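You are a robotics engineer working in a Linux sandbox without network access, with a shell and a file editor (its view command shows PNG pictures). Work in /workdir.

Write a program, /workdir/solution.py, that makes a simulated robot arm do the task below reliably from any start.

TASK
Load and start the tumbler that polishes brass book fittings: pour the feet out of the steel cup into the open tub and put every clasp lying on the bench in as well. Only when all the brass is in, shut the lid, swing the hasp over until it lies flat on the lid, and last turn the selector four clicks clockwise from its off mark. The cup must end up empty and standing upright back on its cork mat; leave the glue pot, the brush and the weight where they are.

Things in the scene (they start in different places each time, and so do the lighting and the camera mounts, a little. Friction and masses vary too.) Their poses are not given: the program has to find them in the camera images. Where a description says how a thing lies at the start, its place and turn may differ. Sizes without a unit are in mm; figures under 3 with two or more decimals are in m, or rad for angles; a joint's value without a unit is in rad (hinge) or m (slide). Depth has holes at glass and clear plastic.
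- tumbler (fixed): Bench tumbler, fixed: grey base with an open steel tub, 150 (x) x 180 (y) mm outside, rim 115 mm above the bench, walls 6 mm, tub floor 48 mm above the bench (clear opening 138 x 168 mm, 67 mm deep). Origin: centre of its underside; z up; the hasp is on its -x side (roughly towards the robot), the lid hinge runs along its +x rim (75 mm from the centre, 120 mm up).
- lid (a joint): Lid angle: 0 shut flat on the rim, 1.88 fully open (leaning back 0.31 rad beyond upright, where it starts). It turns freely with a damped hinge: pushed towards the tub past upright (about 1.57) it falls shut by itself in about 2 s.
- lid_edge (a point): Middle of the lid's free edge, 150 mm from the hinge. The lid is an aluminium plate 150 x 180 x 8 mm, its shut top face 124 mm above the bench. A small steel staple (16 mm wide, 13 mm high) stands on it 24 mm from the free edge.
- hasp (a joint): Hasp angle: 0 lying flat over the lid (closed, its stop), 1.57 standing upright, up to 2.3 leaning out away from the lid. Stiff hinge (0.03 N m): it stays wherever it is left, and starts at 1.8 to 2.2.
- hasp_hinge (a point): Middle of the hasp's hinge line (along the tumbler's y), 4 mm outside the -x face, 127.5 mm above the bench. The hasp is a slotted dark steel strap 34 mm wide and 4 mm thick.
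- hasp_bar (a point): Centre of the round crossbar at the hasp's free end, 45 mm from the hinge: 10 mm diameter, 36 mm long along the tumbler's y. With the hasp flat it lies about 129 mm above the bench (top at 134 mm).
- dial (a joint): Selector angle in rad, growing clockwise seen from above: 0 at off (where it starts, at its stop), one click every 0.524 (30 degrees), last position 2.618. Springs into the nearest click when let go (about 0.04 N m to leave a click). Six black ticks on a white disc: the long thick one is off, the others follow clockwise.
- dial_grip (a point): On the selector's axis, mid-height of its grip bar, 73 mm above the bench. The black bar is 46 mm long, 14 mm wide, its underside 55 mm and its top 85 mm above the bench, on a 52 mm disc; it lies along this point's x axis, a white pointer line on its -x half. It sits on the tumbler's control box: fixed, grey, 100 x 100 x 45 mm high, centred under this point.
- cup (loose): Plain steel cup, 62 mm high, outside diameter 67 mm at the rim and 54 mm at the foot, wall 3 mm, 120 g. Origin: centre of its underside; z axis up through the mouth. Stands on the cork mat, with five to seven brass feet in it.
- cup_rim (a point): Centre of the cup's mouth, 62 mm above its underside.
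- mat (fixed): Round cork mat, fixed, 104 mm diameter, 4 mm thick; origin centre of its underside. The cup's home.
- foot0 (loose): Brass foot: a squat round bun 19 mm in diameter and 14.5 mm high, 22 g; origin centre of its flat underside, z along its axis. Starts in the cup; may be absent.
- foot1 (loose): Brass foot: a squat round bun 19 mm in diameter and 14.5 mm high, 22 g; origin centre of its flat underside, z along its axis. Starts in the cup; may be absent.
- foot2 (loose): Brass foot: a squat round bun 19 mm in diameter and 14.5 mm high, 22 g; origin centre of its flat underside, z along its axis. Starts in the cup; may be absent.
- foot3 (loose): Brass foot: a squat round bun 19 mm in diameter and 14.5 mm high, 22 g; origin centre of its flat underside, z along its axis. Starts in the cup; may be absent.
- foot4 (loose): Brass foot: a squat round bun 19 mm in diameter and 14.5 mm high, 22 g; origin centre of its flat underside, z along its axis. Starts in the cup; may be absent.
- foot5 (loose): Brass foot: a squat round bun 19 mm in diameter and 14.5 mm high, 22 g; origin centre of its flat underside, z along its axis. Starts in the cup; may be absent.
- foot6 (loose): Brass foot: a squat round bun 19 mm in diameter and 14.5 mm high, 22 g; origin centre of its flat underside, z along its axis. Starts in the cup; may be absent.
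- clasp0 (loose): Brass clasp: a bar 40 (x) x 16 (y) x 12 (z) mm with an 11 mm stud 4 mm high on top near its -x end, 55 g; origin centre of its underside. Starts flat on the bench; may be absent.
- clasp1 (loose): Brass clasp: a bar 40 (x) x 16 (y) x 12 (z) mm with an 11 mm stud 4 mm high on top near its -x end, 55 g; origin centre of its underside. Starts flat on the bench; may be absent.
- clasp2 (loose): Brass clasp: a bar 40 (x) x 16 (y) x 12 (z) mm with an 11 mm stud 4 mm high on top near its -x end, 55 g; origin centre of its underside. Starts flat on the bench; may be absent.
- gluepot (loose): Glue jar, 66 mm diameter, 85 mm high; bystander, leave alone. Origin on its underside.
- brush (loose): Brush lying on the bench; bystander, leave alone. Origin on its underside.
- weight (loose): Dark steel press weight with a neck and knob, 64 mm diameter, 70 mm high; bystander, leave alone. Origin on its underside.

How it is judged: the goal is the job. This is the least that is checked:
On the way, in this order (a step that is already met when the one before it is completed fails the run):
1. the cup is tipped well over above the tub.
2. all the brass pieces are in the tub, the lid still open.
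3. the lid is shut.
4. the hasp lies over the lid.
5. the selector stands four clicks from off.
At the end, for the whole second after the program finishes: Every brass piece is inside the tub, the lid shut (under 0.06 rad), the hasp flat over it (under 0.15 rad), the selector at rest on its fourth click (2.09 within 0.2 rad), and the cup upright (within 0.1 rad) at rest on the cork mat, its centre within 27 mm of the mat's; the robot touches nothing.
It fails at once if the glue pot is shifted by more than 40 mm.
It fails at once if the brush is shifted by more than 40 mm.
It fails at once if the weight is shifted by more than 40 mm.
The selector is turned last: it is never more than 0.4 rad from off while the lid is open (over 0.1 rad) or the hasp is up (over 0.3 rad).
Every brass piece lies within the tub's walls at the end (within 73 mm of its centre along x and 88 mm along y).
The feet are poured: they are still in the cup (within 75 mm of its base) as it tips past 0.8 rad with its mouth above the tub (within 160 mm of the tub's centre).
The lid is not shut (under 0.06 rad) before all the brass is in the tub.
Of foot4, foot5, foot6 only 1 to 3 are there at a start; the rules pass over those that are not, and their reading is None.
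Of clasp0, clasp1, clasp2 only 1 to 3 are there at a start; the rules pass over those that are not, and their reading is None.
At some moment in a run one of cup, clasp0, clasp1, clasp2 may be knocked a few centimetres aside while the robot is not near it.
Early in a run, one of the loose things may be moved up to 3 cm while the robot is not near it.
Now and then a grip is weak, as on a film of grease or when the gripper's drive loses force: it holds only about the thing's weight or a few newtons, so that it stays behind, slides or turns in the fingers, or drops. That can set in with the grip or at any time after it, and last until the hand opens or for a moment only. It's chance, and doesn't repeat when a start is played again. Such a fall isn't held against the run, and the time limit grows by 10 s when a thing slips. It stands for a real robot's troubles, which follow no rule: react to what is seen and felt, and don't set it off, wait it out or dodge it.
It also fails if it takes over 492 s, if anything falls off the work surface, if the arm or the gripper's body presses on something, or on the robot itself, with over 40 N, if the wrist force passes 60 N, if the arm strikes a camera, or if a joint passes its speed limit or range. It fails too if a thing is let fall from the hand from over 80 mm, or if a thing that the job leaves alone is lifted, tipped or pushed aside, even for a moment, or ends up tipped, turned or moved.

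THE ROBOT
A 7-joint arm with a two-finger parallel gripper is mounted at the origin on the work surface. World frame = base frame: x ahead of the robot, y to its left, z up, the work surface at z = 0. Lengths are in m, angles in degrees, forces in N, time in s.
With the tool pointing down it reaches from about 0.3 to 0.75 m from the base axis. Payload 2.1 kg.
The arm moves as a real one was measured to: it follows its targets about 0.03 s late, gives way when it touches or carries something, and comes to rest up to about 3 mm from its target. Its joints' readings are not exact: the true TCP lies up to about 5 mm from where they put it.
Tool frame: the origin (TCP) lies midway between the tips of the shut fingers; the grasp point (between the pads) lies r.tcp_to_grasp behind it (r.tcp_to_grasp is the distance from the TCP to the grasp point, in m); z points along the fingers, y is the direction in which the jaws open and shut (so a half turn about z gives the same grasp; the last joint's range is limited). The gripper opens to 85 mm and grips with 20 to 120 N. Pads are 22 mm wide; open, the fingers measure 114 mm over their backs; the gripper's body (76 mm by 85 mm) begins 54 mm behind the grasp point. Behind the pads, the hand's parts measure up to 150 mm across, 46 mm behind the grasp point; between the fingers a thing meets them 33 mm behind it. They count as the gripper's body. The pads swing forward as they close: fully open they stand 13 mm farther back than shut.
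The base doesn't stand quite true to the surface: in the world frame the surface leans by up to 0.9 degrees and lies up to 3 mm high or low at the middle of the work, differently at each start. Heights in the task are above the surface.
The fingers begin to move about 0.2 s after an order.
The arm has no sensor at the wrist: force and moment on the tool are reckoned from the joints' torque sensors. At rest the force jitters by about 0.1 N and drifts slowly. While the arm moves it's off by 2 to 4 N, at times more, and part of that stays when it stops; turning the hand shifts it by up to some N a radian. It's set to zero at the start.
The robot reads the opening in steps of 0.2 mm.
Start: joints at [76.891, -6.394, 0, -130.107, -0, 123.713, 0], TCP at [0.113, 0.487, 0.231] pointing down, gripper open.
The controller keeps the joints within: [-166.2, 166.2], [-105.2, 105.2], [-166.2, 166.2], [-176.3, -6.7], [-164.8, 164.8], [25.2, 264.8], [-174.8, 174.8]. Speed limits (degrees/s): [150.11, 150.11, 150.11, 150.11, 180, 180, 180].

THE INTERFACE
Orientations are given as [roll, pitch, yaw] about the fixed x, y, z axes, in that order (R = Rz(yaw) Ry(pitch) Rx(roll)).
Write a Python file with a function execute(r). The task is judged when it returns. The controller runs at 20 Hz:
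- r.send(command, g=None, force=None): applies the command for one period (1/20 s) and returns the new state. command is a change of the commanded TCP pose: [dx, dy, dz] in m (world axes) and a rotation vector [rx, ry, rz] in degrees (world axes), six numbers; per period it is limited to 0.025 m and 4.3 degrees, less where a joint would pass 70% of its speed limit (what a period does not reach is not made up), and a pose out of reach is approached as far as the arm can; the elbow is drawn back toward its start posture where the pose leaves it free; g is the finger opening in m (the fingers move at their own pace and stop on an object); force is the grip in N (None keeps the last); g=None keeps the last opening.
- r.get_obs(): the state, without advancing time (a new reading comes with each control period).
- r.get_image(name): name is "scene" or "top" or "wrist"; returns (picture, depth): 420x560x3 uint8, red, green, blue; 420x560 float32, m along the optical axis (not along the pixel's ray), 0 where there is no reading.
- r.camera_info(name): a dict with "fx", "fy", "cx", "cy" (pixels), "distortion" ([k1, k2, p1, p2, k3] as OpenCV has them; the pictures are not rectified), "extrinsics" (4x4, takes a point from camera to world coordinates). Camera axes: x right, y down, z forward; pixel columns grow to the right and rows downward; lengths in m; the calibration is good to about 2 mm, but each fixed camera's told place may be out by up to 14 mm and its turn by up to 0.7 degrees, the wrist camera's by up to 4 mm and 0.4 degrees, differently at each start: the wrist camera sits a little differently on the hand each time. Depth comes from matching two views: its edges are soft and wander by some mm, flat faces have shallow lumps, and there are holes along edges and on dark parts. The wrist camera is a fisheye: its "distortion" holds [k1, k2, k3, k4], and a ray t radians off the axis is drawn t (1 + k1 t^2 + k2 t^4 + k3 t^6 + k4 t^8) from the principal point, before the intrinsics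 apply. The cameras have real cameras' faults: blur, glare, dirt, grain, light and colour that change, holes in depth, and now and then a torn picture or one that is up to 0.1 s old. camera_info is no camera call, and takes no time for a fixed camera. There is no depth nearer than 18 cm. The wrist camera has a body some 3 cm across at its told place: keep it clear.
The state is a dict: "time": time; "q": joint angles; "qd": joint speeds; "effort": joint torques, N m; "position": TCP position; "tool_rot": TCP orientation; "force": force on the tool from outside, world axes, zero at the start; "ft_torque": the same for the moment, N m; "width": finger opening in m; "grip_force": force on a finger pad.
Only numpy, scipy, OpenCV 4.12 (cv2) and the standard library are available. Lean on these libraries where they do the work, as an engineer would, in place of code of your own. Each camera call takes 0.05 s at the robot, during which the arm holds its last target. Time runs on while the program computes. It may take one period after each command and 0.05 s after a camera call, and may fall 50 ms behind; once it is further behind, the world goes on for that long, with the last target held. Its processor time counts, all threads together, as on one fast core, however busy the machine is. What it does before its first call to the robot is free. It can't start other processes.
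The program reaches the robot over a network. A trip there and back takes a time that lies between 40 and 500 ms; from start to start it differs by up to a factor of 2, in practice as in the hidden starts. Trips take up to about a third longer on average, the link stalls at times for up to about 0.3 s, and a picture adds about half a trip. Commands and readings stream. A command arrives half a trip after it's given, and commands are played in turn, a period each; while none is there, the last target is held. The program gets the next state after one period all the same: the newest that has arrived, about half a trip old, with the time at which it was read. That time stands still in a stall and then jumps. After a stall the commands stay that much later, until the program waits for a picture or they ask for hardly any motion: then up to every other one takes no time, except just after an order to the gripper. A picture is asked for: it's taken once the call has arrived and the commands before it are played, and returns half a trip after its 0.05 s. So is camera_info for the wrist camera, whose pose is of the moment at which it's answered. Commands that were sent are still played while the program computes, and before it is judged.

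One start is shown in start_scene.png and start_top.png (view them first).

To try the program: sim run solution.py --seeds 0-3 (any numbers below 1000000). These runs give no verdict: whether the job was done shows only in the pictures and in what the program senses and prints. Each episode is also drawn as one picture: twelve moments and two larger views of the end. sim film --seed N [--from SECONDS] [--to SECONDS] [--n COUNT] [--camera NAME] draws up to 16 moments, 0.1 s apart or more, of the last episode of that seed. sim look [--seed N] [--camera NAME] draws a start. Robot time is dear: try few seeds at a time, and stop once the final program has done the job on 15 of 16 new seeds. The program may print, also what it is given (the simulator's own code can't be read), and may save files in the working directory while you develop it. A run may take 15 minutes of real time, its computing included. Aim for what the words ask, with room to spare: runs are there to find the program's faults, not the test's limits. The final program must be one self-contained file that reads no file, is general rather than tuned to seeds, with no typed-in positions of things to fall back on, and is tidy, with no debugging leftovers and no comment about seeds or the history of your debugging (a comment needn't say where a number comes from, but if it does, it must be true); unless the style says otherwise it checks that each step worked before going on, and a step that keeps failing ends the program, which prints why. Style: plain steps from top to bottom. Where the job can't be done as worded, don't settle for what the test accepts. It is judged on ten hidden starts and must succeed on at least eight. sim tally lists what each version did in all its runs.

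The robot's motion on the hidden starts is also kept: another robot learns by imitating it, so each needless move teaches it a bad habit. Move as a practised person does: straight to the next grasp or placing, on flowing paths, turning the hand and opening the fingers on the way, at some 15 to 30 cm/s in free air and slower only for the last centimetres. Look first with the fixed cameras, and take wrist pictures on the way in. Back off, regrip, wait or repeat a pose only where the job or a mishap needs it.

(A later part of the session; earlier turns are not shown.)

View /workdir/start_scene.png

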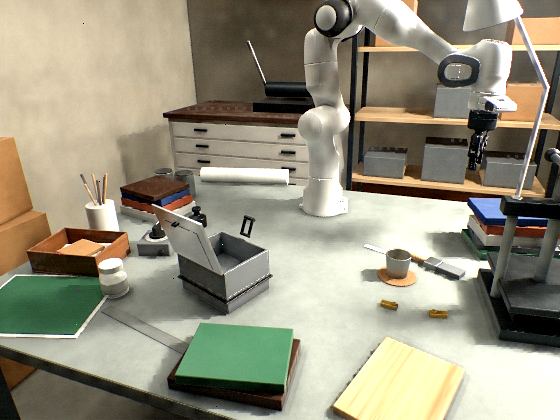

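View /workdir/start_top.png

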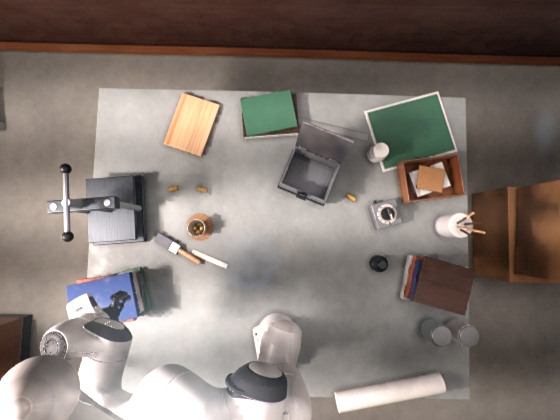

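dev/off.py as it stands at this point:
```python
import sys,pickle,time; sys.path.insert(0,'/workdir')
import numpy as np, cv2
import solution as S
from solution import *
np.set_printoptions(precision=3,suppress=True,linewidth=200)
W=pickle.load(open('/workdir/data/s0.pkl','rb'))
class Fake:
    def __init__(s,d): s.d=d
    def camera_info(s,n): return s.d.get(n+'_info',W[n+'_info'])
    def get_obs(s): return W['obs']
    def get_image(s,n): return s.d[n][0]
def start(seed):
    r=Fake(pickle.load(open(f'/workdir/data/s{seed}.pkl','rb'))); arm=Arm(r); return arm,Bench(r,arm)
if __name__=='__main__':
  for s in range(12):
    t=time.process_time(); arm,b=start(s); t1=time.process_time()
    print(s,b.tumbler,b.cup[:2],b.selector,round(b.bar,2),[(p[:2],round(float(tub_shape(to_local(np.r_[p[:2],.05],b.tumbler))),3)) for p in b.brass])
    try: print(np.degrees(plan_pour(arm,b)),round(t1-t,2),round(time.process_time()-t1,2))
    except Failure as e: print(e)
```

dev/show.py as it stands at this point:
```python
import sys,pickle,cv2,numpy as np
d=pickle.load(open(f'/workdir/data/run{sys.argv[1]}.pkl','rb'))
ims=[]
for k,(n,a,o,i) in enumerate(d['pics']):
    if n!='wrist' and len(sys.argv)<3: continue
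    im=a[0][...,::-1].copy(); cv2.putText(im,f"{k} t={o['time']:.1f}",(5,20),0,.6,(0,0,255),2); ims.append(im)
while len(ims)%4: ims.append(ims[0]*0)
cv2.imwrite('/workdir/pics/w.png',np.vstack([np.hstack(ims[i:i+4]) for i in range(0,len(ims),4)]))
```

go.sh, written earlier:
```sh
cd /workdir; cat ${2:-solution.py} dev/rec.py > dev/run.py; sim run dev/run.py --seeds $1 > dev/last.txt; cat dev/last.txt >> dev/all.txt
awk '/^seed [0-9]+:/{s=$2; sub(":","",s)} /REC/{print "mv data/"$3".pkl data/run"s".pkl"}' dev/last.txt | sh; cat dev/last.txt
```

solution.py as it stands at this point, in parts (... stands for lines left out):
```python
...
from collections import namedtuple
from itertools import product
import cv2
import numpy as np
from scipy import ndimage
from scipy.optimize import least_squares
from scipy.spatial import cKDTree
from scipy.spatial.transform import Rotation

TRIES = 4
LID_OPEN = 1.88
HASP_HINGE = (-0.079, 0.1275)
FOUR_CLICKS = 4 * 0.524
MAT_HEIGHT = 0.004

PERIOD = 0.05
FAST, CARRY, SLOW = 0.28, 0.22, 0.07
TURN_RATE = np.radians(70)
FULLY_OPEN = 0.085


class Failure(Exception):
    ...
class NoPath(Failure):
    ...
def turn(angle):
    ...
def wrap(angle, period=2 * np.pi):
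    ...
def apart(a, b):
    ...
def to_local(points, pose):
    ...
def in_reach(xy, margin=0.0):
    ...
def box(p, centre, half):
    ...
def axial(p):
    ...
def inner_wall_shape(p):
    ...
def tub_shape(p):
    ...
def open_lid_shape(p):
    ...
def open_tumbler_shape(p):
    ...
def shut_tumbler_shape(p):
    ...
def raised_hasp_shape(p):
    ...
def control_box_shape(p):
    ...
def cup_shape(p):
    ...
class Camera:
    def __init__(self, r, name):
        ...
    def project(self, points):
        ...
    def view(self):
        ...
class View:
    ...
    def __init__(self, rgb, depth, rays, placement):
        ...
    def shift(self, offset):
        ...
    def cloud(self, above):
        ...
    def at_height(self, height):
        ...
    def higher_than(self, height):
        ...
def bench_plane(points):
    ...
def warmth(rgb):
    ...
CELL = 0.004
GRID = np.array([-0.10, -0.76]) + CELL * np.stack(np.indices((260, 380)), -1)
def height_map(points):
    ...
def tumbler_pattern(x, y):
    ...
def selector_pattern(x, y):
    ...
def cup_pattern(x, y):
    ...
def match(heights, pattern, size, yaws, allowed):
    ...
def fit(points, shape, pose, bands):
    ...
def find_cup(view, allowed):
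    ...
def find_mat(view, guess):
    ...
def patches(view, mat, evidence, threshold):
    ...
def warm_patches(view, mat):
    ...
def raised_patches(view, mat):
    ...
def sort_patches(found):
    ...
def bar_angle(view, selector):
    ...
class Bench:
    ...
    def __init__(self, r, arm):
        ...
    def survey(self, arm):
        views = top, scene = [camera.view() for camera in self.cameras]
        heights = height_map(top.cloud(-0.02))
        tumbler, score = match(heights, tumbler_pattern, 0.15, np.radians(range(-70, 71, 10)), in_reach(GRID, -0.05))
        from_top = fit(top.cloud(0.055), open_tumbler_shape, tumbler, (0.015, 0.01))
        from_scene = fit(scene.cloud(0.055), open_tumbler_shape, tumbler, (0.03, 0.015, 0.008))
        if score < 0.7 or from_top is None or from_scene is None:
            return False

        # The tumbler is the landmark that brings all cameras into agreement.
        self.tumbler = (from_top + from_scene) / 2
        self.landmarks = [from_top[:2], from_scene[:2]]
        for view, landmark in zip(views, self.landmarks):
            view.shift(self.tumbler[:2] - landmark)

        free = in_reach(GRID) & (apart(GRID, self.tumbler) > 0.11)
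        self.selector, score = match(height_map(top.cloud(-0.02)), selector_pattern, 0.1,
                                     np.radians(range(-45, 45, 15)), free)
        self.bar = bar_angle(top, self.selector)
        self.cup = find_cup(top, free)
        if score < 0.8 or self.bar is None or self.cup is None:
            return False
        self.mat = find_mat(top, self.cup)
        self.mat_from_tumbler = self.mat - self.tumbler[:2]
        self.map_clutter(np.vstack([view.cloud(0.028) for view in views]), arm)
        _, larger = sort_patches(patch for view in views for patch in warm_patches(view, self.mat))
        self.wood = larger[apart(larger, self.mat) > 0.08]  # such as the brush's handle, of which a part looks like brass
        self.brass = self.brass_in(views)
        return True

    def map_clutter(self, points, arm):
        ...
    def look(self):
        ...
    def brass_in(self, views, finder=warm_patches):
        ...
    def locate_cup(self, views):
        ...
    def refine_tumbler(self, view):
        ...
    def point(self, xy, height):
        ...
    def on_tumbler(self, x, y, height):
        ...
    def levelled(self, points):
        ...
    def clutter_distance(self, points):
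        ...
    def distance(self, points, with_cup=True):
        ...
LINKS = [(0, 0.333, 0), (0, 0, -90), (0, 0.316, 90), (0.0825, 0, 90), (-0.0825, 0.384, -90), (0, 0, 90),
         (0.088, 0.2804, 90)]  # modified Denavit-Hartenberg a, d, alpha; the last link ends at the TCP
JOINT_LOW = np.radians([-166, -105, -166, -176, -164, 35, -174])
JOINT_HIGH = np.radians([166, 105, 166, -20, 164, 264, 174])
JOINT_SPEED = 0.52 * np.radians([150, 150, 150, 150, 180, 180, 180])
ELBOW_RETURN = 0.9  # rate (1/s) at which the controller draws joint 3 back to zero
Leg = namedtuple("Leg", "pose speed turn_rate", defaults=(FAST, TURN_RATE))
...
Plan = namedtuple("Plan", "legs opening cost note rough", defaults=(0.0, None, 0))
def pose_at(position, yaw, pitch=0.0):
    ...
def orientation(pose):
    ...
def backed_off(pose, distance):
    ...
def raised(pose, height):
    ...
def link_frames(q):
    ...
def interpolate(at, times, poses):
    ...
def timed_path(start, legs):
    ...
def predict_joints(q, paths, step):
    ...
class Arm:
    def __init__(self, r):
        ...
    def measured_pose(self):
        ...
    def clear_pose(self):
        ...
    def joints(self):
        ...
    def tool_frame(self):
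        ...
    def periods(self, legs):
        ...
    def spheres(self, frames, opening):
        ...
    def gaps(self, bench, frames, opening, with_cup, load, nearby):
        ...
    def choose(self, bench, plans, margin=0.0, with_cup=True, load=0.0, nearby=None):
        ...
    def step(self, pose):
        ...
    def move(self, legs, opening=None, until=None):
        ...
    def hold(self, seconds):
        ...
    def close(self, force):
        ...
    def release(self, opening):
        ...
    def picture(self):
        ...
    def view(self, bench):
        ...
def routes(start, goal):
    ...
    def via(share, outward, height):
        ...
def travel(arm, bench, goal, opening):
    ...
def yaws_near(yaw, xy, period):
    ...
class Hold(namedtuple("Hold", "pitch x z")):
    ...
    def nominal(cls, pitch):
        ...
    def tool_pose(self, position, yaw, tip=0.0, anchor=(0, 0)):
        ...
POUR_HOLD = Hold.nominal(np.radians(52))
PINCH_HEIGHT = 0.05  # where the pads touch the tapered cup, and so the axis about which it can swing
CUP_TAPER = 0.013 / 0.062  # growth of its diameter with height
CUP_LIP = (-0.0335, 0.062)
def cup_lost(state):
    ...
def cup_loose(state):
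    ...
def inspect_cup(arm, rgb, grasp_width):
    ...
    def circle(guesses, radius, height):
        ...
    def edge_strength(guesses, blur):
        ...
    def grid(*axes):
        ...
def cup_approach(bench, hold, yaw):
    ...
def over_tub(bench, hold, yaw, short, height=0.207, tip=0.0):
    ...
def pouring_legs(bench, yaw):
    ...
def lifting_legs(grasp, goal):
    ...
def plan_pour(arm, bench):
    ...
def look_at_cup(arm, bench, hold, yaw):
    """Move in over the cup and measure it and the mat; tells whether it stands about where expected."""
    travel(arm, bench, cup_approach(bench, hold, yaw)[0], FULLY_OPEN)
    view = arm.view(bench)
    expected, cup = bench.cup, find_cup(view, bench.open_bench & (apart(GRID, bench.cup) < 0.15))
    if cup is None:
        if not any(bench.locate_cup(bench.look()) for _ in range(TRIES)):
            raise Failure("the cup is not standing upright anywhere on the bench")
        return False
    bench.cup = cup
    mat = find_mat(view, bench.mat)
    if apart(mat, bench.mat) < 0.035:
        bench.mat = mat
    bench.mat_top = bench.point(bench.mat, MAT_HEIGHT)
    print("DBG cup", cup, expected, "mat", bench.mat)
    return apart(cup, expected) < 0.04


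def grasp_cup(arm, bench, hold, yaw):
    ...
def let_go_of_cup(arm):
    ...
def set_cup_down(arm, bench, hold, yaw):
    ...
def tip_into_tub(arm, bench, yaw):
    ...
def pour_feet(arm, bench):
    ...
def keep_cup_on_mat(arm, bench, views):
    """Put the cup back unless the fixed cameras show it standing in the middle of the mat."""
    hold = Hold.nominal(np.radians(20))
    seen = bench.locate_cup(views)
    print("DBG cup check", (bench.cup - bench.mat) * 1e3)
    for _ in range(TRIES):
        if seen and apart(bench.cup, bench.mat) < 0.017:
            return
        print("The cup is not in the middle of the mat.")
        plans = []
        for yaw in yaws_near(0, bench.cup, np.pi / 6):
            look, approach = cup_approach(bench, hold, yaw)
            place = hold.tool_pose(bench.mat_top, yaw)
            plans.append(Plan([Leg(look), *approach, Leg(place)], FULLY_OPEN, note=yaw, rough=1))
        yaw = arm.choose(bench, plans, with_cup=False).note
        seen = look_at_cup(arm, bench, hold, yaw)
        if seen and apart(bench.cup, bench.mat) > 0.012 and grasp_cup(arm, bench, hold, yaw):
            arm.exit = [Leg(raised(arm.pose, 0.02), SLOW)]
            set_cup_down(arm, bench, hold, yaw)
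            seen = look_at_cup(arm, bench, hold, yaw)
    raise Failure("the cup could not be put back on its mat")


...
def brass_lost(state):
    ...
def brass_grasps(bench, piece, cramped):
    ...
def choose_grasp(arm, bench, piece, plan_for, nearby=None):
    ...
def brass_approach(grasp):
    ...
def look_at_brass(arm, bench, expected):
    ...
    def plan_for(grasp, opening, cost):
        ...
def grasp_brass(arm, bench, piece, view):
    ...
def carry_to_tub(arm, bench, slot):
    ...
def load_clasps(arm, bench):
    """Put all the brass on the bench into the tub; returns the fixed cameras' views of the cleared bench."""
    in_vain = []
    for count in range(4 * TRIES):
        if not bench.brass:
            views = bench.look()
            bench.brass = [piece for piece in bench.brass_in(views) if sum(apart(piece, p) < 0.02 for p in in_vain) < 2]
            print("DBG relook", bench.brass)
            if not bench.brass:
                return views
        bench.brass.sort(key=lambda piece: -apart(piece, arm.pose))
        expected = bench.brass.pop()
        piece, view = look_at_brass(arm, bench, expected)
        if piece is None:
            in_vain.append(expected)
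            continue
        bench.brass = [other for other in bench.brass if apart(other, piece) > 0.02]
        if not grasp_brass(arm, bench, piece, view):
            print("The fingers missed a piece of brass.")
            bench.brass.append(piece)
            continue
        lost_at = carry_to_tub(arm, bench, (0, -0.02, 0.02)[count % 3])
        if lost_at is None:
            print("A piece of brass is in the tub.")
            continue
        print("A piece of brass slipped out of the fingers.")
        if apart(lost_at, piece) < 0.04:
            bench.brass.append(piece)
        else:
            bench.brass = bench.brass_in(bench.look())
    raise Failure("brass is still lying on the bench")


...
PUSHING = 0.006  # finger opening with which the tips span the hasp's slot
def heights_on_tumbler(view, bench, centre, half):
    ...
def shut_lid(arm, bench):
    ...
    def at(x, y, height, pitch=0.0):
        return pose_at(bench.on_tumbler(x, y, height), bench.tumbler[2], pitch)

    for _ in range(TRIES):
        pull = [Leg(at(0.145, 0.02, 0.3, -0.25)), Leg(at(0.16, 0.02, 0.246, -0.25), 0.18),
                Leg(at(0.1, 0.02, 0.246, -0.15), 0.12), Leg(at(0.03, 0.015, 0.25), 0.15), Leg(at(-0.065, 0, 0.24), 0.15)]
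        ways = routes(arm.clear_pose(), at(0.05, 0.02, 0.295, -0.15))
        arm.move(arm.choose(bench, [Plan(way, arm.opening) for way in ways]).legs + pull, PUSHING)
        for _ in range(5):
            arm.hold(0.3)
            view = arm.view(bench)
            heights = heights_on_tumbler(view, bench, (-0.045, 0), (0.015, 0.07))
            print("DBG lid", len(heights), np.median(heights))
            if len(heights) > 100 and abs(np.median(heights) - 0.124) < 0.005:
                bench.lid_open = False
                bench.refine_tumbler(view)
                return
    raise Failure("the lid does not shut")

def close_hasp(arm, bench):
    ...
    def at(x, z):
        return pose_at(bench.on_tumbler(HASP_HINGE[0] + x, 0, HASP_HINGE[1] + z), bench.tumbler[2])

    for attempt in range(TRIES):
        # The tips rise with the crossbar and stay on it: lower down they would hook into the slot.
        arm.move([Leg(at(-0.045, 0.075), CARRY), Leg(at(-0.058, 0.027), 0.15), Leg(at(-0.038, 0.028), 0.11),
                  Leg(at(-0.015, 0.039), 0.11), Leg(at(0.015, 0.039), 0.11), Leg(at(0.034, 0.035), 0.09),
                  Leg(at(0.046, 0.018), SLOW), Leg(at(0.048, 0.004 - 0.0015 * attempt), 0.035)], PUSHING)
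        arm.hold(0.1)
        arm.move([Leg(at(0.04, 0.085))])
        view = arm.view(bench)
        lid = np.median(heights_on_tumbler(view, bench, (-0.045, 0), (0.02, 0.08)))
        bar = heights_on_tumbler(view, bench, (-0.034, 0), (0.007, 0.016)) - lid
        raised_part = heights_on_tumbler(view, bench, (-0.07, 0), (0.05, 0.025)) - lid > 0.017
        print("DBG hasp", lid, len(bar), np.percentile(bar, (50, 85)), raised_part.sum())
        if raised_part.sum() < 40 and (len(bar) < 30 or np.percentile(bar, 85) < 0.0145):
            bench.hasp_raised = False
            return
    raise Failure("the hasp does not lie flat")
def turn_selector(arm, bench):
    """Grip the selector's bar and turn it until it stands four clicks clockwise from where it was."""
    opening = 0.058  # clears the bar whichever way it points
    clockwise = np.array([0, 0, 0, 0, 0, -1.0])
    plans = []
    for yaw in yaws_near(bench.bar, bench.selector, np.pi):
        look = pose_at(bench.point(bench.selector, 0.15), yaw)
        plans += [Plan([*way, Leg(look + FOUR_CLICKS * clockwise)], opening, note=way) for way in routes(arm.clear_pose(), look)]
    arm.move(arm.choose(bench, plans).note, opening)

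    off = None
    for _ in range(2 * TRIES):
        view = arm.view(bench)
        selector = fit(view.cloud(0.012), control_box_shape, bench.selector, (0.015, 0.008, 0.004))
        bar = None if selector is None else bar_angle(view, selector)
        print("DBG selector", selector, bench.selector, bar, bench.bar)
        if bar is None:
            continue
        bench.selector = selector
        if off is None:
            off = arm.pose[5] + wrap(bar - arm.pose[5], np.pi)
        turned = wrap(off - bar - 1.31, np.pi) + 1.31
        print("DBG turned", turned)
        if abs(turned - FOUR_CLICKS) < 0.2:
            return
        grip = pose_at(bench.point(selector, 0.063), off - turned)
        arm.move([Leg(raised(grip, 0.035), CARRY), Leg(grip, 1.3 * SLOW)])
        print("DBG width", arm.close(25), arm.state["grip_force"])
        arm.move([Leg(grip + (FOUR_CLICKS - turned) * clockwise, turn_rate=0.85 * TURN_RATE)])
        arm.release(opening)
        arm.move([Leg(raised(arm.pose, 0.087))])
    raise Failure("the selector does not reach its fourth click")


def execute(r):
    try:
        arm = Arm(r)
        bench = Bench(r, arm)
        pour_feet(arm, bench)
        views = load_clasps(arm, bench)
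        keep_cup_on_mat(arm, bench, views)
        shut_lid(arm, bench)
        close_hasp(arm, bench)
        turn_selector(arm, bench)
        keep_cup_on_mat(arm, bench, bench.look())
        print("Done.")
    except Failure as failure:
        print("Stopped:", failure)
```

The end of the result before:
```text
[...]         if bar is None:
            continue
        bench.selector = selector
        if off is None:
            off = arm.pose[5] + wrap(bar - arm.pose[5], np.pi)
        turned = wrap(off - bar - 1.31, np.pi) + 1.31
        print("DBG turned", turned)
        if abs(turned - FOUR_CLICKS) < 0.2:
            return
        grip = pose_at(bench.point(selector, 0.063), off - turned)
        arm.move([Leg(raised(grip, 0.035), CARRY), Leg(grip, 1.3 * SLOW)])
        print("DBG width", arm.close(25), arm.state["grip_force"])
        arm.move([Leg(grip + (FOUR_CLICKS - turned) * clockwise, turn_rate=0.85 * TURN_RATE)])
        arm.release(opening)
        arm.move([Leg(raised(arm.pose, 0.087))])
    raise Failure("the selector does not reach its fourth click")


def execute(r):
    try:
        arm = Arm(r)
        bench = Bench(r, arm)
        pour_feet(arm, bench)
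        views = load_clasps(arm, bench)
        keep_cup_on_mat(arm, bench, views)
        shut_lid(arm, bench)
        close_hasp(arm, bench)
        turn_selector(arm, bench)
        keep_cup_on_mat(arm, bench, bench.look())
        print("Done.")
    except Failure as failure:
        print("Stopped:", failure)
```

```bash
cd /workdir; python3 - <<'E'
s=open('solution.py').read()
def rep(a,b):
    global s
    assert s.count(a)==1,(s.count(a),a); s=s.replace(a,b)
rep('''            bench.brass.append(piece)
        else:
            bench.brass = bench.brass_in(bench.look())
''','''            bench.brass.append(piece)
            continue
        bench.brass = bench.brass_in(bench.look())
        over_bench = bench.distance(bench.point(lost_at, 0.02)[None])[0] > 0.05
        if over_bench and all(apart(other, lost_at) > 0.1 for other in bench.brass):
            bench.brass.append(np.r_[lost_at, arm.pose[5]])  # the arm may be hiding it from the fixed cameras
''')
rep('''                bench.refine_tumbler(view)
                return
''','''                bench.refine_tumbler(view)
                print("The lid is shut.")
                return
''')
rep('''            bench.hasp_raised = False
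            return''','''            bench.hasp_raised = False
            print("The hasp lies flat.")
            return''')
rep('''        print("DBG turned", turned)
        if abs(turned - FOUR_CLICKS) < 0.2:
''','''        if abs(turned - FOUR_CLICKS) < 0.2:
            print(f"The selector stands {turned:.2f} rad from off.")
''')
rep('''        print("DBG width", arm.close(25), arm.state["grip_force"])
''','''        arm.close(25)
''')
rep('''        turned = wrap(off - bar - 1.31, np.pi) + 1.31
''','''        turned = wrap(off - bar - SELECTOR_RANGE / 2, np.pi) + SELECTOR_RANGE / 2
''')
rep("FOUR_CLICKS = 4 * 0.524\n","FOUR_CLICKS = 4 * 0.524\nSELECTOR_RANGE = 2.618\n")
rep('''        if seen and apart(bench.cup, bench.mat) < 0.017:
            return
''','''        if seen and apart(bench.cup, bench.mat) < 0.017:
            print(f"The cup stands {1000 * apart(bench.cup, bench.mat):.0f} mm from the middle of the mat.")
            return
''')
rep('''    bench.mat_top = bench.point(bench.mat, MAT_HEIGHT)
''','''    bench.mat_top = bench.point(bench.mat, MAT_HEIGHT)
''')
rep('''        self.mat_from_tumbler =''','''        self.mat_top = self.point(self.mat, MAT_HEIGHT)
        self.mat_from_tumbler =''')
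open('solution.py','w').write(s)
E
cat > dev/inject2.py <<'E'

class _Inj:
    def __init__(s,r): s.r=r; s.prev=1; s.o=r.get_obs(); s.cups=0; s.k=0; s.weak=False; s.fake=0
    def __getattr__(s,a): return getattr(s.r,a)
    def get_obs(s): return dict(s.r.get_obs(),**({'grip_force':16.} if s.weak else {}))
    def send(s,c,g=None,force=None):
        o=s.o
        if g==0 and s.prev!=0 and force>100: s.cups+=1; s.k=0
        s.prev=g
        if g!=0: s.weak=False
        elif force>100:
            if s.cups==1 and o['grip_force']>100 and o['position'][2]>.035: s.weak=True
            if s.cups==2 and (o['tool_rot'][1]<15 or s.k) and s.k<10: g=o['width']+.0034 if s.k==0 else s.g; s.g=g; s.k+=1
        s.o=s.r.send(c,g,force)
        if s.weak: s.o=dict(s.o,grip_force=16.)
        return s.o
_ex0=execute
def execute(r): _ex0(_Inj(r))
E
sed 's/        views = load_clasps(arm, bench)/        return/' solution.py | cat - dev/inject2.py > dev/v_inj.py; sh dev/go.sh 7 dev/v_inj.py | grep -v -e 'choose' -e printed -e REC; cd dev; python3 show.py 7; sim tally | tail -3
```

View /workdir/pics/w.png

```text
seed 7: ran (33.04 s, 1.1 s of it while the program computed)
  peaks (forces smoothed over 0.04 s; joint_speed as a share of its limit): {'wrist_N': 7.16, 'joint_speed': 0.58}
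    4.8 DBG cup [0.5217 0.3555] [0.5245 0.3585] mat [0.5209 0.3552]
    7.3 DBG width 0.060524999999999995 117.23339922493324
    9.2 DBG inspect 52.0 [-2.75  2.75 -1.  ] 0.05 0.46241015917809425 [0.2379 0.513  0.5925]
    11.3 There are still feet in the cup.
    13.5 DBG cup [0.5245 0.3577] [0.5209 0.3552] mat [0.5239 0.3551]
    16.0 DBG width 0.061425 117.90484871948138
    18.9 DBG tumbler [ 0.5399  0.004  -0.4035] [ 0.5402  0.0101 -0.4014]
    23.8 The cup slipped out of the fingers.
    31.6 Stopped: the cup is not standing upright anywhere on the bench
seed 7 drawn, picture: /workdir/pics/film_41_7.png
1 run
version 12, dev/run.py: 1 runs, on seeds 14; peak wrist force 8 N, highest fall 59 mm, largest shift of a thing to be left alone 0 mm
version 13, dev/run.py: 1 runs, on seeds 7; peak wrist force 7 N, highest fall 32 mm, largest shift of a thing to be left alone 0 mm
The program as it stands hasn't run.
```

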